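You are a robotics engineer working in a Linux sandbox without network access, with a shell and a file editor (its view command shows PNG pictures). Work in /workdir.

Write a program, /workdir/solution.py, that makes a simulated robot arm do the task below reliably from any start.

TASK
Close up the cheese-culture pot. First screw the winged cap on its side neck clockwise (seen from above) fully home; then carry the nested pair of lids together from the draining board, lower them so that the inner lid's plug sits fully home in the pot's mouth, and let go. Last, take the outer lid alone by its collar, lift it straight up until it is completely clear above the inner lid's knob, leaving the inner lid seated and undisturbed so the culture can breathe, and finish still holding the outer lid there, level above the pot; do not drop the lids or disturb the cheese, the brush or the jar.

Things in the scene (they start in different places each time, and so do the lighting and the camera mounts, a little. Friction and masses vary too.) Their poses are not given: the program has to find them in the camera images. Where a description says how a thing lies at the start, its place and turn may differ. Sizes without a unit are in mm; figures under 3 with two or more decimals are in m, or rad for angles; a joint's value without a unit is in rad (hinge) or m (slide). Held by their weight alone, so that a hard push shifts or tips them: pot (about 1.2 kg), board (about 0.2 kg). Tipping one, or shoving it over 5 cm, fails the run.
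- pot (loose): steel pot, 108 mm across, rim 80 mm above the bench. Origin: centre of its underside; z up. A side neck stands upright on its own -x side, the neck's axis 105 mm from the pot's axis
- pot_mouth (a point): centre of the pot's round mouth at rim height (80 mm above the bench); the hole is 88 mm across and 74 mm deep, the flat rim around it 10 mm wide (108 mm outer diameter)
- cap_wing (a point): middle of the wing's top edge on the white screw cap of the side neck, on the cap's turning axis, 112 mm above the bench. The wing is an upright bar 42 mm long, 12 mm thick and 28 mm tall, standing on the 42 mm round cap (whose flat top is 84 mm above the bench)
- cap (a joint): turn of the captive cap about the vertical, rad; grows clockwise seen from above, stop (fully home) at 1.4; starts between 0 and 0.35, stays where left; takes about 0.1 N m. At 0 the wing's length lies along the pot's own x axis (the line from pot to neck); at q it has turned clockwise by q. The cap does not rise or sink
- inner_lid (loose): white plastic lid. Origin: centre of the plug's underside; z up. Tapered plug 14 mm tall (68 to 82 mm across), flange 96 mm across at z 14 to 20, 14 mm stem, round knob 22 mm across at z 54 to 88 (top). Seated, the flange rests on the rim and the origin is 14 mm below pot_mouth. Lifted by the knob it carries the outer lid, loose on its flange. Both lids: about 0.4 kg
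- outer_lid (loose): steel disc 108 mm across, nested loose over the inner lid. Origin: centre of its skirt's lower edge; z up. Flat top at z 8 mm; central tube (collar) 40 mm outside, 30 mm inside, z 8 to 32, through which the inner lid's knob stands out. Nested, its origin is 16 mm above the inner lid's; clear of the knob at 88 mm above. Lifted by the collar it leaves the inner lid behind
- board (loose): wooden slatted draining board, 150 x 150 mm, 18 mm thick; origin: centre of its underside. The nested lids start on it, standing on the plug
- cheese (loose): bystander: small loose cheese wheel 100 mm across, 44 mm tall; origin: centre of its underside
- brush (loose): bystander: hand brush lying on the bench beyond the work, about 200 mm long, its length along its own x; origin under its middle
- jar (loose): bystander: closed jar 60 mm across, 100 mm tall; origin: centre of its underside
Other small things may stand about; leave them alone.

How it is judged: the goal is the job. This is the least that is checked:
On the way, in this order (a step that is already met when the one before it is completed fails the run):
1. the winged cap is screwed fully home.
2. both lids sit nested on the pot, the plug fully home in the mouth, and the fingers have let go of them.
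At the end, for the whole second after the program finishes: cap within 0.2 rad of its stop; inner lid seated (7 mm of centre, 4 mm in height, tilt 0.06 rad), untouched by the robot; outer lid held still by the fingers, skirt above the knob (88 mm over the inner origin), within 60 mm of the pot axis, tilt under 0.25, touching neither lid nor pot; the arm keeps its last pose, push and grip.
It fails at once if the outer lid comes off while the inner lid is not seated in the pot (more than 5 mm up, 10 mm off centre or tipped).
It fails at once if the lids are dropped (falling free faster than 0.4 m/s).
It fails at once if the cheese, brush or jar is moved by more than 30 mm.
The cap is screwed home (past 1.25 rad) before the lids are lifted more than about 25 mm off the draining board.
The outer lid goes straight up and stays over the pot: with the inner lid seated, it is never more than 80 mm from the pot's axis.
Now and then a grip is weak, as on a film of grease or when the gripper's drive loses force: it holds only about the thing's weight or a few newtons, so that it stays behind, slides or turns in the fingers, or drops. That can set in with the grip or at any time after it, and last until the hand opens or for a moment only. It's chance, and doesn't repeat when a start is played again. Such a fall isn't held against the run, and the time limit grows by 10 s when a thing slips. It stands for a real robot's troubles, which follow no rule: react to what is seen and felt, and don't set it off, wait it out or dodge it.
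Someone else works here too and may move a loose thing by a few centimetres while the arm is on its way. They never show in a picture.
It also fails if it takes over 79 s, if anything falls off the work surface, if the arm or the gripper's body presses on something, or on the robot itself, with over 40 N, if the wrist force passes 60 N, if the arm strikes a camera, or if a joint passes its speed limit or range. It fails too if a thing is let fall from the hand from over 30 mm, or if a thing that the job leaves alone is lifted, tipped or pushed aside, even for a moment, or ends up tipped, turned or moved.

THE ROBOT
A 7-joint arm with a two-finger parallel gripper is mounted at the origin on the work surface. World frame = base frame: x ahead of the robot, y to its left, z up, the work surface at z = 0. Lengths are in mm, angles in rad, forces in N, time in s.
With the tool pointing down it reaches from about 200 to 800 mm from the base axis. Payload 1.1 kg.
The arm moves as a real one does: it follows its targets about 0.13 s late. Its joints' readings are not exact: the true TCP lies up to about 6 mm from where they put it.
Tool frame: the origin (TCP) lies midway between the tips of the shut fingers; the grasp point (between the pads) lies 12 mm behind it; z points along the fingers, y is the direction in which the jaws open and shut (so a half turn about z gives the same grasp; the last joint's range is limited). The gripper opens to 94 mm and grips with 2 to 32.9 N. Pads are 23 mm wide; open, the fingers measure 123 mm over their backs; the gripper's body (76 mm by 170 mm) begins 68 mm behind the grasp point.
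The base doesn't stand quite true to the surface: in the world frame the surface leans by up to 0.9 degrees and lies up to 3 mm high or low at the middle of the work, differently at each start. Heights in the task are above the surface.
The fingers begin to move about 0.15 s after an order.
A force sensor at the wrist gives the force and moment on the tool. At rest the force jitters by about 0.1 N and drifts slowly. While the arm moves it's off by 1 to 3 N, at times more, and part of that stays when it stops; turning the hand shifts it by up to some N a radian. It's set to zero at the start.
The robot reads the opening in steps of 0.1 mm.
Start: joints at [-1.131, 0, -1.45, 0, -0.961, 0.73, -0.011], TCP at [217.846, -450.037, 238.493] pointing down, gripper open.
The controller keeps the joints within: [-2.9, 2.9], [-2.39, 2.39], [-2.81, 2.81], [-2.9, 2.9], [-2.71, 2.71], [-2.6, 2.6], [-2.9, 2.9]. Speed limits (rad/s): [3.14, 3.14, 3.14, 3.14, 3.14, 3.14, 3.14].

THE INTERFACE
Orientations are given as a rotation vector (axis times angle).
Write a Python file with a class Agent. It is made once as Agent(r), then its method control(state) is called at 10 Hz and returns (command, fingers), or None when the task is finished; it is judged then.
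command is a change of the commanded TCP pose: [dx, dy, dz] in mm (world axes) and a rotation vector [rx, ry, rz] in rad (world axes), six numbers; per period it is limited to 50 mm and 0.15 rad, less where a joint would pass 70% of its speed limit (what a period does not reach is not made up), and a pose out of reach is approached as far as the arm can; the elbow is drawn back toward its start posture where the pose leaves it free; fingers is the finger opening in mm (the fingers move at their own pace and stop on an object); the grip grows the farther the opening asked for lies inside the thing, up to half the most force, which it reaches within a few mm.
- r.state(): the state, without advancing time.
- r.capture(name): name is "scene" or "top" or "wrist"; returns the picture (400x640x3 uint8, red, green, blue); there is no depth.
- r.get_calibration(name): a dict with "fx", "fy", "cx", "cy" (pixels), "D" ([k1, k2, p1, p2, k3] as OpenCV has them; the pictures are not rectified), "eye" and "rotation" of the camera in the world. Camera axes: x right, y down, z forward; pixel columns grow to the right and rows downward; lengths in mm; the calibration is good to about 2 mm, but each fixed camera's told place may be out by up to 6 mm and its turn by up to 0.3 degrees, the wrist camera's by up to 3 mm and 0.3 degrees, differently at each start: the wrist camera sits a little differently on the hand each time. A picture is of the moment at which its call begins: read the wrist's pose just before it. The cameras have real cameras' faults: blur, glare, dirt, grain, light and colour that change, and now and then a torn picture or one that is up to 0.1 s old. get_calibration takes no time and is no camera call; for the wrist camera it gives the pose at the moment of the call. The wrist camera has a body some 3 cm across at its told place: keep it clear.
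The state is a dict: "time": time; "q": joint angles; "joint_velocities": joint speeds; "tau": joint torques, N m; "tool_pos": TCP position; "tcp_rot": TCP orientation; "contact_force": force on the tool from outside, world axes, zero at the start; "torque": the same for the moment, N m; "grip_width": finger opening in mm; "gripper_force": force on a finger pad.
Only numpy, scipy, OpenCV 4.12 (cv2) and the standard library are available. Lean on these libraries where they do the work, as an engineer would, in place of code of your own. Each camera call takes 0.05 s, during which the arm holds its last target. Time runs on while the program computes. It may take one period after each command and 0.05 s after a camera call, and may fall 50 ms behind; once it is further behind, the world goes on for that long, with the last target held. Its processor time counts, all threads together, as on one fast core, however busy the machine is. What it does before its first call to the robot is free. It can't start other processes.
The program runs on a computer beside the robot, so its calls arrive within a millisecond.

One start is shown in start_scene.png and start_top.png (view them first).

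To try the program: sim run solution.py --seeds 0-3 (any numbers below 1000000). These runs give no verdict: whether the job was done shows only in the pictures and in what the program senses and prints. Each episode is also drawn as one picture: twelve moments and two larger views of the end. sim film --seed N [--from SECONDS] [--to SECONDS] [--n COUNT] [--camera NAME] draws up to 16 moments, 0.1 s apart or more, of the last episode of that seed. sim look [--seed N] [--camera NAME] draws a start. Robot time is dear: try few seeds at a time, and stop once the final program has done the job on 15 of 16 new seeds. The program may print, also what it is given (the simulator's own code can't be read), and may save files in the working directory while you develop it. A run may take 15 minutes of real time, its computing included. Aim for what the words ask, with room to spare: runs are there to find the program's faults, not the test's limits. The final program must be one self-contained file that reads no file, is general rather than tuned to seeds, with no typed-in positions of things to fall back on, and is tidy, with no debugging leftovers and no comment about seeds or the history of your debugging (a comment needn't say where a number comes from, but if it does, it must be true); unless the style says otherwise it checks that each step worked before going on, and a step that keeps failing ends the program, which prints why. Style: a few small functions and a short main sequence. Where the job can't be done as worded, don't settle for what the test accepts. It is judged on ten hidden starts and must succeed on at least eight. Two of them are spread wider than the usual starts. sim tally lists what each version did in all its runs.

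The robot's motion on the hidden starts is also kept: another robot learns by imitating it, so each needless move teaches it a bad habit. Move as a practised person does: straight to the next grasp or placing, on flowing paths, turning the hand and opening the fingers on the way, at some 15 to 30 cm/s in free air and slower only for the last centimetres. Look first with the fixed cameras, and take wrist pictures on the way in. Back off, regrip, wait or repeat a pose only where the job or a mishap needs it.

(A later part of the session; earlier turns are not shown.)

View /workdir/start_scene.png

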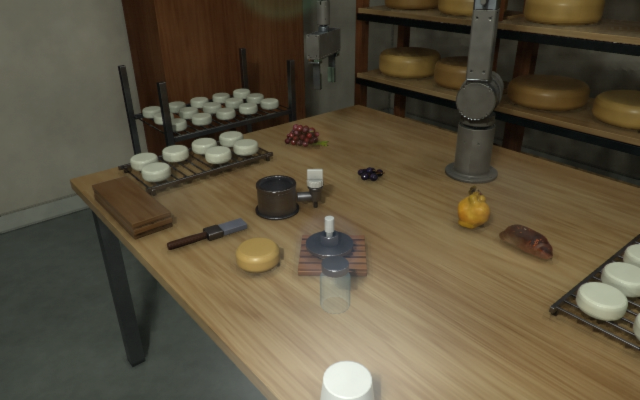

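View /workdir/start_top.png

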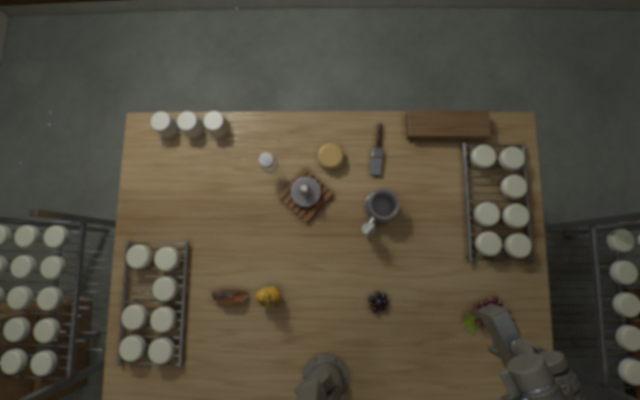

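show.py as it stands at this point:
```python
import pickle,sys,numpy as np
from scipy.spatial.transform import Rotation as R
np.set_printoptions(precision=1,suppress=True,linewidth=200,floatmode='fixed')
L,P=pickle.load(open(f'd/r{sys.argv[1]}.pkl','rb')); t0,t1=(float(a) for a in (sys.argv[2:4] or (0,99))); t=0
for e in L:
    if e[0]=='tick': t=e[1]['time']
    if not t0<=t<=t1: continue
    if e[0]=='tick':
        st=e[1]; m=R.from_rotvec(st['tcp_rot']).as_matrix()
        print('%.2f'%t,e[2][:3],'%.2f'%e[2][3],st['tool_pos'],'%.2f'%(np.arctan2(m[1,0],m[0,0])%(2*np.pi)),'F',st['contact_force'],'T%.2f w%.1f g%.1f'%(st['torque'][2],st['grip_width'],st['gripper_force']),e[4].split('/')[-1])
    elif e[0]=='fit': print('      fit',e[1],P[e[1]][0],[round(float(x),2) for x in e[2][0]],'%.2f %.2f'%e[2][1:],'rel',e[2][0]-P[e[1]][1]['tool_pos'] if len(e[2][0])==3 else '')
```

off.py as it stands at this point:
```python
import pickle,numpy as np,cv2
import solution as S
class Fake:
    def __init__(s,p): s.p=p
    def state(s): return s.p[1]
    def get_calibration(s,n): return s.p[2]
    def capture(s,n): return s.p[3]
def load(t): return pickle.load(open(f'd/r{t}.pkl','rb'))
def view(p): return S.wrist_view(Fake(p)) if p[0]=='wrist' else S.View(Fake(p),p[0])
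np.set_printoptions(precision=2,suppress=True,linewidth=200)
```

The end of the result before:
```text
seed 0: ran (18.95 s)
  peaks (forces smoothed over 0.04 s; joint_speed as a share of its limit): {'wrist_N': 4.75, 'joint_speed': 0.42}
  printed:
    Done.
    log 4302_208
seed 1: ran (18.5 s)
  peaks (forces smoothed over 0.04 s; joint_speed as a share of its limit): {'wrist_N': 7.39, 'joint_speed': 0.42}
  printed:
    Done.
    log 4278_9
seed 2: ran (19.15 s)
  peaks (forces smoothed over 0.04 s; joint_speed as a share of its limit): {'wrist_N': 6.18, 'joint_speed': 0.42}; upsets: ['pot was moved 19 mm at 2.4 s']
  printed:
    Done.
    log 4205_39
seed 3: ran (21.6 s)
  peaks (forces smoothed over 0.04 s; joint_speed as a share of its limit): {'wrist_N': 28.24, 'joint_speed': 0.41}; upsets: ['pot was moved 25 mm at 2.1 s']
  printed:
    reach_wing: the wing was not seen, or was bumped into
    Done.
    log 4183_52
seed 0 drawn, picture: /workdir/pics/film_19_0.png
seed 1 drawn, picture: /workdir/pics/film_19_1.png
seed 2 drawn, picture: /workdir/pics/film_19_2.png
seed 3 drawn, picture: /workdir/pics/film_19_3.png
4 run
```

```bash
cd /workdir; python3 show.py 4183_52 1.3 8.5;  python3 show.py 4278_9 3.5 19
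```

```bash
cd /workdir; cat > ends.py <<'E'
import sys
from off import *
ims=[]
for t in sys.argv[1:]:
    L,P=load(t); f=[e for e in L if e[0]=='fit' and P[e[1]][0]=='scene'][-1]
    p=P[f[1]]; u,v=view(p).project(f[2][0]+[0,0,25]).astype(int)
    im=cv2.resize(cv2.getRectSubPix(p[3],(120,140),(float(u),float(v)))[...,::-1],None,fx=4,fy=4,interpolation=cv2.INTER_CUBIC)
    im=(255*(im/255.)**.75).astype(np.uint8); cv2.putText(im,t,(5,20),0,.7,(0,255,255),2); ims.append(im)
while len(ims)%4: ims.append(ims[0]*0)
cv2.imwrite('d/o.png',np.vstack([np.hstack(ims[i:i+4]) for i in range(0,len(ims),4)]))
E
python3 ends.py 4302_208 4278_9 4205_39 4183_52
```

View /workdir/d/o.png

```text
1.30 [ 348.9 -170.9  202.0] 2.63 [ 323.6 -228.7  202.9] 2.52 F [-0.2 -0.4 -0.3] T-0.01 w46.1 g0.0 approach
1.40 [ 360.4 -146.5  202.0] 2.68 [ 335.2 -204.3  202.9] 2.57 F [-0.1 -0.4 -0.4] T-0.00 w46.1 g0.0 approach
1.50 [ 371.8 -122.1  202.0] 2.72 [ 346.9 -179.9  202.9] 2.61 F [-0.9 -0.1 -1.1] T0.01 w46.1 g0.0 approach
1.60 [383.3 -97.6 202.0] 2.77 [ 358.4 -155.4  202.9] 2.66 F [-0.5 -0.9  1.0] T0.01 w46.1 g0.0 approach
1.70 [394.8 -73.2 202.0] 2.82 [ 368.3 -130.3  202.8] 2.71 F [ 0.4 -0.1  1.3] T0.01 w46.1 g0.0 approach
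1.80 [406.3 -48.8 202.0] 2.86 [ 377.3 -105.3  201.1] 2.75 F [-0.3 -0.5 -0.5] T0.00 w46.1 g0.0 approach
1.90 [417.8 -24.4 202.0] 2.91 [389.0 -81.2 201.0] 2.80 F [-0.2 -0.7 -1.3] T0.00 w46.1 g0.0 approach
2.00 [429.3   0.1 202.0] 2.96 [400.7 -57.0 201.1] 2.85 F [-0.6  0.2  0.4] T-0.01 w46.1 g0.0 approach
2.10 [440.8  24.5 202.0] 3.01 [412.3 -32.9 201.2] 2.90 F [-1.3 -0.3  0.0] T0.00 w46.1 g0.0 approach
2.20 [451.2  46.5 202.0] 3.05 [423.8  -8.7 201.2] 2.94 F [-0.4  0.3 -0.4] T0.01 w46.1 g0.0 approach
2.30 [459.4  63.9 202.0] 3.07 [435.3  15.3 201.3] 2.99 F [ 0.7 -0.3 -0.3] T-0.00 w46.1 g0.0 approach
2.40 [465.5  76.8 195.5] 3.07 [445.9  37.5 201.2] 3.03 F [-0.3 -0.3  1.0] T0.00 w46.1 g0.0 approach
2.50 [469.4  85.3 186.0] 3.07 [454.8  56.1 200.5] 3.05 F [-0.3 -0.3  0.1] T-0.01 w46.1 g0.0 approach
2.60 [471.4  89.4 177.1] 3.07 [461.5  70.3 196.0] 3.06 F [-0.0  0.4 -0.5] T-0.00 w46.1 g0.0 approach
      fit 2 wrist [570.86, 129.68, -1.15] 0.74 0.58 rel [ 104.9   49.1 -189.0]
      fit 2 wrist [0.31, -0.13] 0.81 0.52 rel 
2.70 [470.9  96.2 161.8] 3.03 [465.9  80.6 187.8] 3.06 F [-0.1  0.4 -1.4] T0.00 w46.1 g0.0 approach
2.85 [470.7  98.0 147.7] 3.01 [472.4  89.0 179.6] 3.06 F [ 0.2 -0.4  0.8] T-0.00 w46.1 g0.0 approach
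      fit 3 wrist [570.71, 128.97, -1.13] 0.80 0.57 rel [  96.3   34.8 -170.9]
      fit 3 wrist [0.34, 0.19] 0.79 0.38 rel 
2.95 [470.6  97.3 137.2] 3.01 [474.4  94.2 169.8] 3.03 F [-0.5 -0.0 -0.3] T-0.01 w46.1 g0.0 approach
3.10 [470.6  97.3 125.3] 3.01 [471.9  97.3 150.9] 3.01 F [-1.3 -0.2 -0.5] T-0.00 w46.1 g0.0 approach
      fit 4 wrist [570.69, 129.11, -0.95] 0.72 0.53 rel [  98.7   31.7 -142.2]
      fit 4 wrist [0.33, -0.09] 0.69 0.40 rel 
3.20 [470.6  97.4 115.0] 3.01 [472.0  97.4 141.2] 3.01 F [-0.3 -0.2 -0.0] T0.01 w46.1 g0.0 approach
3.35 [470.6  97.4 107.1] 3.01 [470.6  97.2 126.5] 3.01 F [-0.7 -0.3 -0.5] T-0.00 w46.1 g0.0 approach
      fit 5 wrist [570.82, 128.9, -0.13] 0.68 0.44 rel [  99.6   31.6 -118.4]
      fit 5 wrist [0.44, -0.2] 0.77 0.38 rel 
3.45 [470.7  97.2 100.4] 3.01 [471.2  97.3 118.3] 3.01 F [-0.7  0.0 -0.2] T-0.00 w46.1 g0.0 approach
3.60 [470.7  97.2 103.5] 3.01 [470.9  97.3 109.3] 3.01 F [-4.8  0.9 18.0] T0.13 w46.1 g11.7 rise
3.70 [470.7  97.2 113.1] 3.01 [471.3  97.4 108.8] 3.01 F [-8.9  0.7 27.1] T0.22 w46.1 g14.9 rise
3.80 [470.7  97.2 128.1] 3.01 [471.3  97.4 108.8] 3.01 F [-8.8  0.8 26.8] T0.22 w46.1 g14.7 rise
3.90 [470.7  97.2 143.1] 3.01 [470.7  97.3 109.6] 3.01 F [-1.2  1.7  1.0] T0.05 w46.1 g5.2 rise
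4.00 [470.7  97.2 158.1] 3.01 [467.5  96.6 116.7] 3.01 F [-0.5 -0.6 -0.9] T0.00 w46.1 g0.0 rise
4.10 [470.7  97.2 173.1] 3.01 [468.6  96.8 133.9] 3.01 F [-0.2 -0.1 -0.2] T0.01 w46.1 g0.0 rise
4.20 [470.7  97.2 188.1] 3.01 [470.5  97.1 152.8] 3.01 F [ 0.8  0.1 -0.4] T-0.00 w46.1 g0.0 rise
4.30 [470.7  97.2 203.1] 3.01 [471.0  97.2 169.8] 3.01 F [ 0.1 -0.1 -0.1] T-0.00 w46.1 g0.0 rise
4.40 [470.7  97.2 214.1] 3.01 [471.0  97.2 185.6] 3.01 F [-0.1 -0.1 -0.1] T-0.00 w46.1 g0.0 rise
4.50 [470.7  97.2 220.2] 3.01 [471.1  97.3 200.6] 3.01 F [-0.6  0.2 -0.1] T0.01 w46.1 g0.0 rise
4.60 [470.7  97.2 221.5] 3.01 [471.4  97.3 212.5] 3.01 F [-0.3  0.2  0.3] T0.00 w46.1 g0.0 rise
      fit 6 wrist [570.89, 128.55, 0.78] 0.90 0.66 rel [  99.5   31.2 -218.8]
      fit 6 wrist [0.13, -0.11] 0.81 0.52 rel 
4.70 [469.3 103.6 213.0] 3.03 [471.4  97.3 219.5] 3.01 F [-0.3  0.1  0.4] T-0.01 w46.1 g0.0 approach
4.85 [467.5 111.4 198.1] 3.03 [471.0  97.3 221.8] 3.01 F [-0.5 -0.4 -0.7] T0.00 w46.1 g0.0 approach
      fit 7 wrist [570.81, 129.09, -0.1] 0.90 0.74 rel [  99.7   28.1 -219.3]
      fit 7 wrist [0.14, -0.1] 0.83 0.48 rel 
4.95 [466.8 114.7 181.1] 3.04 [471.2 101.0 219.2] 3.02 F [-1.0 -0.2  0.4] T0.00 w46.1 g0.0 approach
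5.10 [466.8 114.7 164.1] 3.04 [468.1 109.8 203.4] 3.03 F [-0.7 -0.6  0.3] T0.01 w46.1 g0.0 approach
      fit 8 wrist [570.62, 129.01, -1.21] 0.76 0.57 rel [ 102.4   15.7 -190.3]
      fit 8 wrist [0.13, -0.09] 0.85 0.52 rel 
5.20 [466.5 115.2 148.0] 3.06 [468.2 113.3 189.1] 3.04 F [-0.6 -0.0  0.1] T-0.01 w46.1 g0.0 approach
5.35 [466.5 115.2 136.5] 3.06 [466.1 114.2 165.6] 3.04 F [-0.1 -0.0 -0.0] T-0.00 w46.1 g0.0 approach
      fit 9 wrist [570.55, 128.92, -0.78] 0.67 0.49 rel [ 103.5   14.2 -153.5]
      fit 9 wrist [0.26, -0.19] 0.92 0.58 rel 
5.45 [467.8 108.8 134.8] 3.02 [467.0 114.7 152.8] 3.05 F [ 0.2 -0.1  0.2] T0.00 w46.1 g0.0 approach
5.60 [468.9 103.0 136.5] 2.98 [465.6 114.5 137.7] 3.05 F [-0.3 -0.1 -0.7] T-0.00 w46.1 g0.0 approach
      fit 10 wrist [570.66, 128.39, 0.34] 0.64 0.44 rel [ 104.3   15.2 -135.7]
      fit 10 wrist [0.12, -0.07] 0.54 0.31 rel 
5.70 [469.2 101.3 136.3] 2.95 [466.4 113.2 136.0] 3.03 F [-0.5  0.9  0.1] T0.02 w46.1 g0.0 approach
5.85 [469.2 101.3 131.5] 2.95 [468.1 105.9 136.0] 2.98 F [-0.5 -0.1 -0.3] T0.02 w46.1 g0.0 approach
      fit 11 wrist [570.86, 128.41, 0.81] 0.69 0.49 rel [ 102.0   25.3 -135.2]
      fit 11 wrist [0.28, -0.43] 0.65 0.31 rel 
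5.95 [469.4 101.3 122.2] 2.95 [468.8 103.1 136.0] 2.96 F [-0.5 -0.1 -0.2] T0.00 w46.1 g0.0 approach
6.10 [469.4 101.3 113.3] 2.95 [470.0 101.6 133.1] 2.95 F [-0.2 -0.1  0.3] T-0.01 w46.1 g0.0 approach
      fit 12 wrist [570.62, 128.99, -0.14] 0.70 0.48 rel [ 100.2   27.6 -126.1]
      fit 12 wrist [0.29, -0.45] 0.56 0.25 rel 
6.20 [469.2 101.9 105.7] 2.95 [470.4 101.4 126.0] 2.95 F [-0.4 -0.6  0.1] T0.01 w46.1 g0.0 approach
6.35 [469.2 101.9  99.9] 2.95 [469.0 100.9 113.9] 2.95 F [-0.6  0.5 -0.6] T-0.01 w46.1 g0.0 approach
6.45 [469.2 101.9  94.4] 2.95 [469.6 101.0 108.0] 2.95 F [-0.2 -0.2 -0.1] T-0.01 w46.1 g0.0 approach
6.55 [469.2 101.9  91.1] 2.95 [469.4 101.0 101.8] 2.95 F [-0.6  0.1 -0.3] T0.00 w46.1 g0.0 approach
      fit 13 scene [576.28, 132.87, 0.09] 1.00 0.95 rel [107.0  31.9 -96.2]
6.65 [469.2 101.9  91.1] 2.95 [469.3 101.0  96.3] 2.95 F [-0.2  0.5 -0.4] T-0.01 w46.1 g0.0 grip
6.80 [469.2 101.9  91.1] 2.95 [469.1 100.9  92.0] 2.95 F [-0.4 -0.2 -0.4] T0.00 w46.1 g0.0 grip
6.90 [469.2 101.9  91.1] 2.95 [469.4 101.1  91.8] 2.95 F [-0.6  0.5 -0.4] T0.03 w41.5 g1.6 grip
7.00 [469.2 101.9  91.1] 2.95 [470.1 101.2  91.9] 2.95 F [ 0.4  1.0 -0.7] T0.02 w23.9 g0.6 grip
7.10 [469.2 101.9  91.1] 2.95 [470.2 101.2  92.0] 2.95 F [ 1.4  0.9 -0.5] T0.09 w13.0 g15.2 grip
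7.20 [469.2 101.9  91.1] 2.95 [470.2 101.2  92.0] 2.95 F [ 0.9  1.0 -0.5] T0.07 w12.3 g16.0 grip
7.30 [469.2 101.9  91.1] 2.91 [470.2 101.2  92.0] 2.95 F [ 0.9  1.0 -0.6] T0.07 w12.3 g16.0 screw_cap
7.40 [469.2 101.9  91.1] 2.83 [470.2 101.2  91.9] 2.94 F [ 0.8  0.6 -0.7] T0.08 w12.3 g16.0 screw_cap
7.50 [469.2 101.9  91.1] 2.71 [470.1 101.1  91.9] 2.91 F [ 0.5 -0.1  0.1] T0.10 w12.3 g16.0 screw_cap
7.60 [469.0 101.9  91.1] 2.58 [470.0 101.1  91.9] 2.83 F [-1.7 -0.5  1.3] T0.12 w12.3 g16.0 screw_cap
7.70 [468.8 101.8  91.1] 2.45 [469.9 101.1  91.9] 2.73 F [-2.2 -0.6  1.2] T0.13 w12.3 g16.0 screw_cap
7.80 [468.5 101.6  91.1] 2.32 [469.7 101.1  91.9] 2.60 F [-3.1 -1.1  1.7] T0.12 w12.3 g16.1 screw_cap
7.90 [468.0 101.4  91.1] 2.19 [469.6 101.0  91.9] 2.47 F [-4.0 -0.7  6.9] T0.14 w12.3 g16.1 screw_cap
8.00 [467.5 101.3  91.1] 2.10 [469.3 101.0  91.8] 2.35 F [-4.8 -0.6  9.3] T0.15 w12.3 g16.1 screw_cap
8.10 [466.8 101.1  91.1] 2.04 [469.0 100.9  91.7] 2.22 F [-5.4 -0.6 13.4] T0.14 w12.1 g16.3 screw_cap
8.20 [466.0 100.7  91.1] 2.00 [468.5 100.8  91.7] 2.13 F [-6.6 -2.5 17.9] T0.14 w12.1 g16.4 screw_cap
8.30 [465.5 100.5  91.1] 1.99 [468.2 100.7  91.7] 2.06 F [-4.1 -1.6 15.6] T0.12 w12.1 g16.4 screw_cap
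8.40 [465.3 100.2  91.1] 1.99 [467.8 100.6  91.7] 2.02 F [-1.3 -2.3 13.0] T0.10 w12.1 g16.4 screw_cap
      fit 14 scene [573.87, 131.44, 0.09] 1.00 0.95 rel [106.2  30.9 -91.6]
8.50 [465.3 100.2  91.1] 1.99 [467.7 100.6  91.7] 2.00 F [-0.4 -1.9 12.0] T0.10 w12.0 g16.4 release
3.50 [455.4   7.5  93.1] 3.44 [455.4   7.2  96.9] 3.44 F [ 0.4  1.6 -0.5] T-0.02 w46.1 g0.0 grip
3.65 [455.4   7.5  93.1] 3.44 [455.3   7.2  93.9] 3.44 F [ 0.5  1.5 -0.3] T-0.02 w46.1 g0.0 grip
3.75 [455.4   7.5  93.1] 3.44 [455.6   7.2  93.9] 3.44 F [ 0.7  1.6 -0.2] T-0.03 w41.5 g0.0 grip
3.85 [455.4   7.5  93.1] 3.44 [455.6   7.2  93.9] 3.44 F [ 0.5  1.7 -0.2] T-0.03 w23.9 g0.0 grip
3.95 [455.4   7.5  93.1] 3.44 [455.6   7.0  93.9] 3.44 F [-0.1 -0.0  1.2] T-0.04 w11.9 g16.4 grip
4.05 [455.4   7.5  93.1] 3.40 [455.6   7.1  93.9] 3.44 F [-0.4  0.3  0.5] T-0.04 w11.9 g16.4 screw_cap
4.15 [455.4   7.5  93.1] 3.32 [455.6   7.1  93.9] 3.43 F [-0.5  1.3  0.8] T0.06 w11.9 g16.4 screw_cap
4.25 [455.4   7.5  93.1] 3.20 [455.6   7.1  93.9] 3.40 F [-0.8  1.4  0.7] T0.08 w11.9 g16.4 screw_cap
4.35 [455.4   7.5  93.1] 3.07 [455.6   7.2  93.9] 3.33 F [-0.8  2.7  1.2] T0.09 w11.9 g16.4 screw_cap
4.45 [455.3   7.7  93.1] 2.94 [455.6   7.2  93.9] 3.22 F [-0.8  3.1  1.0] T0.09 w11.9 g16.4 screw_cap
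4.55 [455.4   7.9  93.1] 2.81 [455.7   7.2  93.9] 3.10 F [0.6 3.6 0.8] T0.10 w11.9 g16.4 screw_cap
4.65 [455.4   8.0  93.1] 2.68 [455.7   7.2  93.9] 2.97 F [0.8 2.9 0.1] T0.10 w11.9 g16.4 screw_cap
4.75 [455.5   8.2  93.1] 2.56 [455.8   7.2  93.9] 2.84 F [0.5 3.3 0.0] T0.10 w11.9 g16.4 screw_cap
4.85 [455.5   8.3  93.1] 2.47 [455.8   7.2  93.9] 2.71 F [ 0.3  2.8 -0.4] T0.09 w11.9 g16.4 screw_cap
4.95 [455.5   8.3  93.1] 2.42 [455.9   7.5  93.9] 2.59 F [-0.4  0.1 -1.0] T0.11 w11.9 g16.4 screw_cap
5.05 [455.5   8.3  93.1] 2.38 [455.9   7.7  93.9] 2.49 F [-0.4  0.8 -0.9] T0.10 w11.9 g16.4 screw_cap
5.15 [455.5   8.3  93.1] 2.37 [455.9   7.7  94.0] 2.43 F [-0.1  0.7 -0.6] T0.09 w11.9 g16.4 screw_cap
5.25 [455.5   8.3  93.1] 2.37 [456.0   7.7  94.0] 2.39 F [-0.0  1.2 -1.6] T0.09 w11.9 g16.4 screw_cap
      fit 7 scene [555.58, 78.09, 2.07] 1.00 0.88 rel [ 99.6  70.3 -91.9]
5.35 [455.5   8.3  93.1] 2.37 [456.0   7.8  94.0] 2.37 F [ 0.0  1.1 -1.3] T0.15 w11.9 g16.5 release
5.50 [455.5   8.3  93.1] 2.37 [456.0   7.9  93.9] 2.37 F [-0.9  1.6  2.8] T0.18 w11.9 g16.5 release
5.60 [455.5   8.3  93.1] 2.37 [456.3   7.9  93.9] 2.37 F [0.1 1.0 0.2] T-0.01 w16.3 g0.0 release
5.70 [455.5   8.3  99.6] 2.37 [456.5   7.9  93.9] 2.37 F [ 0.0  0.3 -0.0] T-0.02 w34.0 g0.0 approach
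5.80 [455.5   8.3 112.6] 2.37 [455.9   7.9  93.9] 2.37 F [0.4 0.3 0.2] T-0.00 w44.5 g0.0 approach
5.90 [455.5   8.3 132.1] 2.37 [453.3   7.9  94.3] 2.37 F [-0.0  0.7 -1.2] T-0.00 w50.2 g0.0 approach
6.00 [455.5   8.3 152.1] 2.37 [451.2   7.8 104.1] 2.37 F [-0.7 -0.3 -0.7] T-0.01 w57.0 g0.0 approach
6.10 [459.8   3.4 170.4] 2.37 [453.7   7.9 124.9] 2.37 F [ 0.1  0.7 -0.2] T0.00 w57.8 g0.0 approach
6.20 [468.4  -6.4 183.8] 2.37 [456.1   7.9 147.5] 2.37 F [-0.3  1.1  0.5] T-0.00 w58.0 g0.0 approach
6.30 [481.3 -21.0 192.3] 2.37 [460.2   6.9 167.2] 2.37 F [ 0.2  1.0 -1.0] T-0.01 w58.0 g0.0 approach
6.40 [498.5 -40.5 196.0] 2.37 [468.5  -0.3 185.2] 2.38 F [0.1 1.7 1.0] T-0.00 w58.0 g0.0 approach
6.50 [516.3 -60.8 196.0] 2.37 [478.6 -13.1 195.7] 2.38 F [-0.2  0.4  0.0] T-0.01 w58.0 g0.0 approach
6.60 [534.1 -81.1 196.0] 2.37 [494.4 -30.5 200.6] 2.38 F [-0.0  0.7 -0.2] T-0.01 w58.0 g0.0 approach
6.70 [ 552.0 -101.3  196.0] 2.37 [511.9 -50.1 201.6] 2.38 F [-1.0 -1.1  0.6] T-0.00 w58.0 g0.0 approach
6.80 [ 569.8 -121.6  196.0] 2.37 [529.7 -70.1 201.5] 2.38 F [-0.3  1.0 -1.2] T-0.01 w58.0 g0.0 approach
6.90 [ 587.7 -141.8  196.0] 2.37 [547.7 -90.2 201.6] 2.38 F [ 0.3  0.3 -0.5] T-0.01 w58.0 g0.0 approach
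7.00 [ 605.5 -162.1  196.0] 2.37 [ 565.7 -110.3  201.7] 2.38 F [-0.0  0.2 -0.1] T-0.01 w58.0 g0.0 approach
7.10 [ 622.8 -181.8  196.0] 2.37 [ 583.8 -130.4  201.9] 2.38 F [-0.2  0.9  0.3] T-0.01 w58.0 g0.0 approach
7.20 [ 636.8 -197.7  196.0] 2.37 [ 601.8 -150.5  202.1] 2.38 F [-0.4  0.8 -0.5] T-0.01 w58.0 g0.0 approach
7.30 [ 647.5 -209.8  190.6] 2.37 [ 619.3 -169.9  202.1] 2.38 F [ 0.4 -0.7 -0.5] T-0.00 w58.0 g0.0 approach
7.40 [ 654.8 -218.1  182.3] 2.37 [ 634.2 -186.6  201.4] 2.38 F [ 0.4 -0.3  0.3] T-0.01 w58.0 g0.0 approach
7.50 [ 659.0 -222.9  173.8] 2.37 [ 646.0 -199.8  197.4] 2.38 F [ 0.6 -0.1  1.0] T-0.01 w58.0 g0.0 approach
      fit 8 wrist [669.88, -235.48, 18.89] 1.00 0.93 rel [  15.8  -26.4 -171.1]
7.60 [ 665.7 -230.7  159.2] 2.37 [ 654.1 -209.1  189.9] 2.37 F [ 0.4  0.3 -0.1] T-0.01 w58.0 g0.0 approach
7.75 [ 669.3 -234.8  146.7] 2.37 [ 660.0 -218.6  177.2] 2.37 F [-0.2 -0.0  1.0] T-0.00 w58.0 g0.0 approach
      fit 9 wrist [664.51, -229.58, 22.68] 0.80 0.76 rel [  -0.1   -3.5 -143.5]
7.85 [ 666.4 -231.7  131.6] 2.37 [ 664.6 -226.1  166.2] 2.37 F [-0.3  0.9  0.4] T-0.01 w58.0 g0.0 approach
8.00 [ 664.5 -229.6  126.3] 2.37 [ 668.9 -233.7  148.0] 2.37 F [0.1 0.3 0.3] T-0.01 w58.0 g0.0 approach
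      fit 10 wrist [664.11, -229.36, 22.5] 0.60 0.53 rel [  -5.7    4.9 -116.1]
8.10 [ 664.1 -229.4  130.8] 2.37 [ 669.8 -234.2  138.6] 2.37 F [0.2 0.2 0.5] T0.00 w58.0 g0.0 approach
8.25 [ 664.1 -229.4  125.5] 2.37 [ 663.5 -231.9  124.0] 2.37 F [-0.3  0.7 -1.1] T-0.01 w58.0 g0.0 approach
      fit 11 wrist [664.1, -229.25, 21.42] 0.56 0.51 rel [   0.2    2.8 -105.6]
8.35 [ 664.1 -229.2  117.3] 2.37 [ 663.9 -232.1  127.1] 2.36 F [-0.3  0.4  0.1] T-0.01 w58.0 g0.0 approach
8.50 [ 664.1 -229.2  109.1] 2.37 [ 664.1 -232.2  126.4] 2.36 F [0.4 0.4 0.2] T-0.00 w58.0 g0.0 approach
      fit 12 wrist [663.98, -229.3, 21.87] 0.56 0.51 rel [  0.1   2.8 -99.8]
8.60 [ 664.0 -229.3  101.7] 2.37 [ 663.9 -232.1  121.7] 2.36 F [ 0.0  0.9 -0.1] T-0.00 w58.0 g0.0 approach
8.75 [ 664.0 -229.3   95.4] 2.37 [ 664.1 -232.2  115.0] 2.36 F [0.4 0.4 0.4] T-0.01 w58.0 g0.0 approach
8.85 [ 664.0 -229.3   89.9] 2.37 [ 664.5 -232.2  108.4] 2.36 F [ 0.3 -0.4  0.4] T0.01 w58.0 g0.0 approach
8.95 [ 664.0 -229.3   84.4] 2.37 [ 664.1 -231.0   99.8] 2.37 F [ 0.0  0.5 -0.4] T-0.00 w58.0 g0.0 approach
9.05 [ 664.0 -229.3   79.4] 2.37 [ 664.0 -230.1   92.6] 2.37 F [ 0.8  0.4 -0.2] T-0.01 w58.0 g0.0 approach
9.15 [ 664.0 -229.3   79.4] 2.37 [ 664.1 -229.8   86.6] 2.37 F [0.4 0.3 0.5] T-0.01 w58.0 g0.0 grip
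9.25 [ 664.0 -229.3   79.4] 2.37 [ 663.9 -229.7   81.6] 2.37 F [ 0.6  0.6 -0.0] T-0.01 w58.0 g0.0 grip
9.35 [ 664.0 -229.3   79.4] 2.37 [ 663.8 -229.6   79.9] 2.37 F [ 0.2  0.5 -0.0] T0.00 w53.5 g0.0 grip
9.45 [ 664.0 -229.3   79.4] 2.37 [ 664.0 -229.7   80.0] 2.37 F [0.2 0.5 0.1] T-0.01 w35.9 g0.0 grip
9.55 [ 664.0 -229.3   79.4] 2.37 [ 664.1 -229.6   79.9] 2.37 F [ 0.6  1.1 -0.1] T-0.01 w21.5 g16.4 grip
9.65 [ 664.0 -229.3   83.7] 2.37 [ 664.1 -229.7   79.9] 2.37 F [ 0.4  1.0 -0.2] T-0.02 w21.5 g16.4 carry_lids
9.75 [ 664.0 -229.3   88.1] 2.37 [ 664.1 -229.7   79.9] 2.37 F [ 0.5  1.1 -0.1] T0.00 w21.5 g16.4 carry_lids
9.85 [ 664.0 -229.3   92.4] 2.37 [ 664.1 -229.6   79.9] 2.37 F [ 1.0  0.8 -0.2] T-0.01 w21.5 g16.4 carry_lids
9.95 [ 664.0 -229.3   97.1] 2.37 [ 661.8 -228.9   80.4] 2.37 F [-0.0  0.6 -4.1] T-0.01 w21.5 g16.4 carry_lids
10.05 [ 664.0 -229.3  103.6] 2.37 [ 661.1 -228.6   83.6] 2.37 F [ 0.8  0.5 -3.8] T-0.02 w21.5 g16.4 carry_lids
      fit 13 wrist [662.28, -227.44, 29.69] 0.61 0.61 rel [  0.0   1.6 -61.1]
10.15 [ 664.0 -229.3  114.4] 2.37 [ 662.2 -229.0   90.7] 2.37 F [ 0.5  0.3 -3.2] T-0.01 w21.5 g16.4 carry_lids
10.30 [ 664.0 -229.3  131.8] 2.37 [ 664.0 -229.6  103.0] 2.37 F [ 1.3 -0.2 -3.8] T-0.01 w21.5 g16.4 carry_lids
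10.40 [ 664.0 -229.3  151.8] 2.37 [ 663.2 -229.4  112.4] 2.37 F [ 0.4  0.3 -4.7] T-0.01 w21.5 g16.4 carry_lids
10.50 [ 661.5 -223.3  167.4] 2.37 [ 663.4 -229.5  128.4] 2.37 F [ 0.8  0.3 -4.5] T-0.01 w21.5 g16.4 carry_lids
10.60 [ 656.6 -211.3  178.1] 2.37 [ 664.2 -229.5  148.6] 2.37 F [ 1.4 -0.4 -3.5] T-0.02 w21.5 g16.4 carry_lids
      fit 14 wrist [663.27, -223.55, 102.93] 0.61 0.61 rel [  0.4   1.6 -62.9]
10.70 [ 649.1 -193.2  185.0] 2.37 [ 662.8 -225.1  165.8] 2.36 F [ 0.5 -0.7 -2.6] T-0.02 w21.5 g16.4 carry_lids
10.85 [ 639.2 -169.2  187.0] 2.37 [ 660.0 -212.1  185.2] 2.37 F [ 1.1 -0.2 -1.9] T-0.02 w21.5 g16.4 carry_lids
10.95 [ 628.9 -144.3  187.0] 2.37 [ 651.9 -197.0  188.0] 2.36 F [ 0.7  0.1 -2.8] T-0.01 w21.5 g16.4 carry_lids
11.05 [ 618.6 -119.3  187.0] 2.37 [ 642.5 -175.1  190.3] 2.36 F [-0.4 -0.1 -2.5] T-0.01 w21.5 g16.4 carry_lids
11.15 [608.3 -94.3 187.0] 2.37 [ 632.5 -150.5  191.7] 2.36 F [ 0.7  0.1 -3.7] T-0.01 w21.5 g16.4 carry_lids
      fit 15 wrist [622.43, -123.26, 129.19] 0.61 0.58 rel [  0.3   2.1 -62.8]
11.25 [598.0 -69.4 186.9] 2.37 [ 622.2 -125.4  192.0] 2.37 F [ 0.9  0.6 -3.1] T-0.01 w21.5 g16.4 carry_lids
11.40 [587.7 -44.4 186.9] 2.37 [609.3 -94.7 192.4] 2.37 F [ 0.7 -0.6 -4.1] T-0.01 w21.5 g16.4 carry_lids
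11.50 [577.5 -19.4 186.9] 2.37 [601.6 -74.8 191.7] 2.36 F [ 0.3 -0.4 -3.9] T-0.00 w21.5 g16.4 carry_lids
11.60 [567.3   5.6 186.9] 2.37 [591.2 -50.6 191.5] 2.36 F [-0.7  0.3 -3.8] T-0.01 w21.5 g16.4 carry_lids
11.70 [558.3  27.4 186.9] 2.37 [581.1 -25.5 191.7] 2.36 F [-0.2  0.3 -4.4] T-0.01 w21.5 g16.4 carry_lids
11.80 [551.3  44.6 186.9] 2.37 [571.0  -0.8 191.9] 2.37 F [ 0.4  1.0 -3.5] T-0.01 w21.5 g16.4 carry_lids
      fit 16 scene [556.35, 77.89, 2.07] 1.00 0.83 rel [  -5.4   56.3 -189.9]
11.90 [546.1  57.2 186.9] 2.37 [561.7  21.6 191.9] 2.37 F [-0.1  1.2 -2.5] T-0.00 w21.5 g16.4 carry_lids
12.05 [542.9  65.2 180.4] 2.37 [552.7  44.0 191.5] 2.37 F [ 0.8  0.1 -3.4] T-0.01 w21.5 g16.4 carry_lids
12.15 [541.4  68.9 171.1] 2.37 [548.6  54.1 189.3] 2.37 F [ 0.3  0.6 -3.4] T-0.01 w21.5 g16.4 carry_lids
12.25 [541.3  68.9 163.0] 2.37 [544.6  62.7 183.4] 2.37 F [ 0.2  1.1 -2.9] T-0.01 w21.5 g16.4 carry_lids
      fit 17 scene [554.53, 81.43, 2.07] 0.67 0.48 rel [  13.9   14.2 -172.3]
12.35 [541.3  68.9 157.0] 2.37 [540.6  67.2 174.3] 2.37 F [ 0.5  0.6 -4.0] T-0.01 w21.5 g16.4 lower_lids
12.50 [541.3  68.9 151.0] 2.37 [540.2  68.4 166.1] 2.37 F [-0.1  0.5 -3.0] T-0.01 w21.5 g16.4 lower_lids
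12.60 [541.3  68.9 145.0] 2.37 [541.8  68.6 162.6] 2.37 F [ 0.3  0.7 -2.7] T-0.02 w21.5 g16.4 lower_lids
12.70 [541.3  68.9 140.1] 2.37 [541.8  68.6 155.8] 2.37 F [ 0.0  0.3 -2.6] T-0.00 w21.5 g16.4 lower_lids
12.80 [541.3  68.9 136.9] 2.37 [541.4  68.6 148.4] 2.37 F [ 0.3  0.3 -3.6] T-0.01 w21.5 g16.4 lower_lids
12.90 [541.3  68.9 134.8] 2.37 [541.2  68.6 142.4] 2.37 F [ 1.0  0.6 -3.7] T-0.01 w21.5 g16.4 lower_lids
13.00 [541.3  68.9 133.4] 2.37 [541.2  68.6 138.5] 2.37 F [ 0.3 -0.1 -3.4] T-0.01 w21.5 g16.4 lower_lids
13.10 [541.3  68.9 132.1] 2.37 [541.4  68.6 136.1] 2.37 F [ 0.2  0.5 -3.5] T-0.01 w21.5 g16.4 lower_lids
13.20 [541.3  68.9 130.8] 2.37 [541.5  68.6 134.6] 2.37 F [ 0.1  0.3 -3.2] T-0.00 w21.5 g16.4 lower_lids
13.30 [541.3  68.9 129.5] 2.37 [541.6  68.6 133.3] 2.37 F [ 0.4  0.7 -3.2] T-0.02 w21.5 g16.4 lower_lids
13.40 [541.3  68.9 128.2] 2.37 [541.6  68.6 132.0] 2.37 F [ 0.3  0.2 -3.3] T-0.01 w21.5 g16.4 lower_lids
13.50 [541.3  68.9 126.9] 2.37 [541.5  68.6 130.7] 2.37 F [ 0.2  0.5 -3.2] T-0.00 w21.5 g16.4 lower_lids
13.60 [541.3  68.9 125.6] 2.37 [541.5  68.6 129.3] 2.37 F [ 0.3  0.2 -3.4] T-0.00 w21.5 g16.4 lower_lids
13.70 [541.3  68.9 125.6] 2.37 [541.9  68.6 128.8] 2.37 F [-0.5  0.7  2.5] T-0.00 w21.5 g16.5 release
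13.80 [541.3  68.9 125.6] 2.37 [541.9  68.6 128.8] 2.37 F [-2.1  0.5  7.3] T0.01 w21.5 g16.5 release
13.90 [541.3  68.9 125.6] 2.37 [542.7  68.7 128.2] 2.37 F [0.9 0.5 0.3] T-0.01 w26.1 g0.0 release
      fit 18 wrist [541.55, 70.63, 67.68] 0.57 0.52 rel [ -0.8   2.0 -59.2]
14.00 [541.3  68.9 119.1] 2.37 [542.3  68.7 126.9] 2.37 F [0.4 0.4 0.0] T-0.01 w43.7 g0.0 lower
14.15 [541.3  68.9 112.2] 2.37 [541.9  68.6 125.9] 2.37 F [0.5 0.4 0.6] T-0.01 w62.7 g0.0 lower
14.25 [541.3  68.9 107.3] 2.37 [542.2  68.7 121.4] 2.37 F [0.4 0.1 1.0] T-0.01 w63.9 g0.0 lower
14.35 [541.3  68.9 102.8] 2.37 [541.5  68.6 114.4] 2.37 F [0.2 0.2 0.2] T-0.00 w64.0 g0.0 lower
14.45 [541.3  68.9  98.3] 2.37 [541.2  68.5 108.6] 2.37 F [-0.2  0.8 -0.3] T-0.00 w64.0 g0.0 lower
14.55 [541.3  68.9  96.0] 2.37 [541.4  68.6 104.2] 2.37 F [ 0.2  0.6 -0.0] T-0.00 w64.0 g0.0 lower
14.65 [541.3  68.9  96.0] 2.37 [541.4  68.6 100.1] 2.37 F [0.4 0.3 0.1] T-0.01 w64.0 g0.0 grip
14.75 [541.3  68.9  96.0] 2.37 [541.2  68.6  97.3] 2.37 F [ 0.5  0.3 -0.2] T-0.01 w64.0 g0.0 grip
14.85 [541.3  68.9  96.0] 2.37 [541.3  68.6  96.7] 2.37 F [0.3 0.4 0.2] T-0.00 w59.6 g0.0 grip
14.95 [541.3  68.9  96.0] 2.37 [541.5  68.6  96.8] 2.37 F [0.3 0.4 0.1] T-0.01 w41.9 g0.0 grip
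15.05 [541.3  68.9  96.0] 2.37 [541.5  68.6  96.8] 2.37 F [0.3 0.5 0.1] T0.00 w39.9 g16.4 grip
15.15 [541.3  68.9  97.5] 2.37 [541.5  68.6  96.8] 2.37 F [0.3 0.4 0.0] T-0.00 w39.9 g16.4 draw_off
15.25 [541.3  68.9  99.0] 2.37 [541.5  68.6  96.8] 2.37 F [0.4 0.5 0.0] T-0.01 w39.9 g16.4 draw_off
15.35 [541.3  68.9 100.5] 2.37 [541.5  68.6  96.8] 2.37 F [0.4 0.4 0.2] T-0.01 w39.9 g16.4 draw_off
15.45 [541.3  68.9 102.0] 2.37 [541.4  68.6  96.8] 2.37 F [ 0.7  0.3 -0.1] T0.00 w39.9 g16.4 draw_off
15.55 [541.3  68.9 103.5] 2.37 [540.6  68.5  96.8] 2.37 F [0.6 0.4 0.3] T-0.01 w39.9 g16.4 draw_off
15.65 [541.3  68.9 105.0] 2.37 [539.6  68.4  97.1] 2.37 F [ 0.2  0.3 -1.6] T-0.00 w39.9 g16.4 draw_off
15.75 [541.3  68.9 106.5] 2.37 [539.1  68.3  98.8] 2.37 F [ 0.0  0.8 -2.0] T-0.00 w39.9 g16.4 draw_off
15.85 [541.3  68.9 108.0] 2.37 [540.2  68.4 102.3] 2.37 F [ 0.1  0.4 -1.3] T-0.01 w39.9 g16.4 draw_off
15.95 [541.3  68.9 111.4] 2.37 [541.0  68.5 105.5] 2.37 F [ 0.3  0.2 -1.3] T-0.01 w39.9 g16.4 draw_off
16.05 [541.3  68.9 116.6] 2.37 [541.2  68.6 108.0] 2.37 F [ 0.0  0.2 -1.6] T0.01 w39.9 g16.4 draw_off
      fit 19 wrist [541.09, 70.71, 81.74] 0.51 0.48 rel [ -0.0   2.2 -29.5]
16.15 [541.3  68.9 124.0] 2.37 [541.1  68.5 111.3] 2.37 F [ 0.2  0.3 -1.7] T-0.02 w39.9 g16.4 draw_off
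16.30 [541.3  68.9 136.0] 2.37 [541.6  68.6 117.8] 2.37 F [ 0.4  0.8 -1.6] T-0.01 w39.9 g16.4 draw_off
16.40 [541.3  68.9 148.0] 2.37 [541.0  68.5 123.7] 2.37 F [ 0.2  0.5 -1.9] T0.00 w39.9 g16.4 draw_off
16.50 [541.3  68.9 160.0] 2.37 [541.1  68.5 134.4] 2.37 F [ 0.0  0.2 -1.8] T-0.01 w39.9 g16.4 draw_off
16.60 [541.3  68.9 172.0] 2.37 [541.7  68.6 147.0] 2.37 F [ 0.2  0.4 -1.6] T-0.00 w39.9 g16.4 draw_off
16.70 [541.3  68.9 184.0] 2.37 [541.8  68.6 159.2] 2.37 F [ 0.4  0.4 -1.5] T0.00 w39.9 g16.4 draw_off
16.80 [541.3  68.9 191.5] 2.37 [541.7  68.6 171.1] 2.37 F [ 0.3  0.4 -1.4] T-0.01 w39.9 g16.4 draw_off
16.90 [541.3  68.9 194.0] 2.37 [541.8  68.6 182.5] 2.37 F [ 0.7  0.2 -1.3] T-0.01 w39.9 g16.4 draw_off
17.00 [541.3  68.9 194.0] 2.37 [542.1  68.7 190.9] 2.37 F [ 0.3  0.4 -0.6] T-0.00 w39.9 g16.4 draw_off
      fit 20 wrist [541.91, 71.09, 164.03] 0.50 0.47 rel [ -0.0   2.5 -30.4]
      fit 21 scene [550.55, 76.25, 66.01] 1.00 1.00 rel [   8.8    7.6 -128.8]
17.10 [541.3  68.9 194.0] 2.37 [542.0  68.6 194.4] 2.37 F [ 0.3  0.5 -1.1] T0.00 w39.9 g16.4
```

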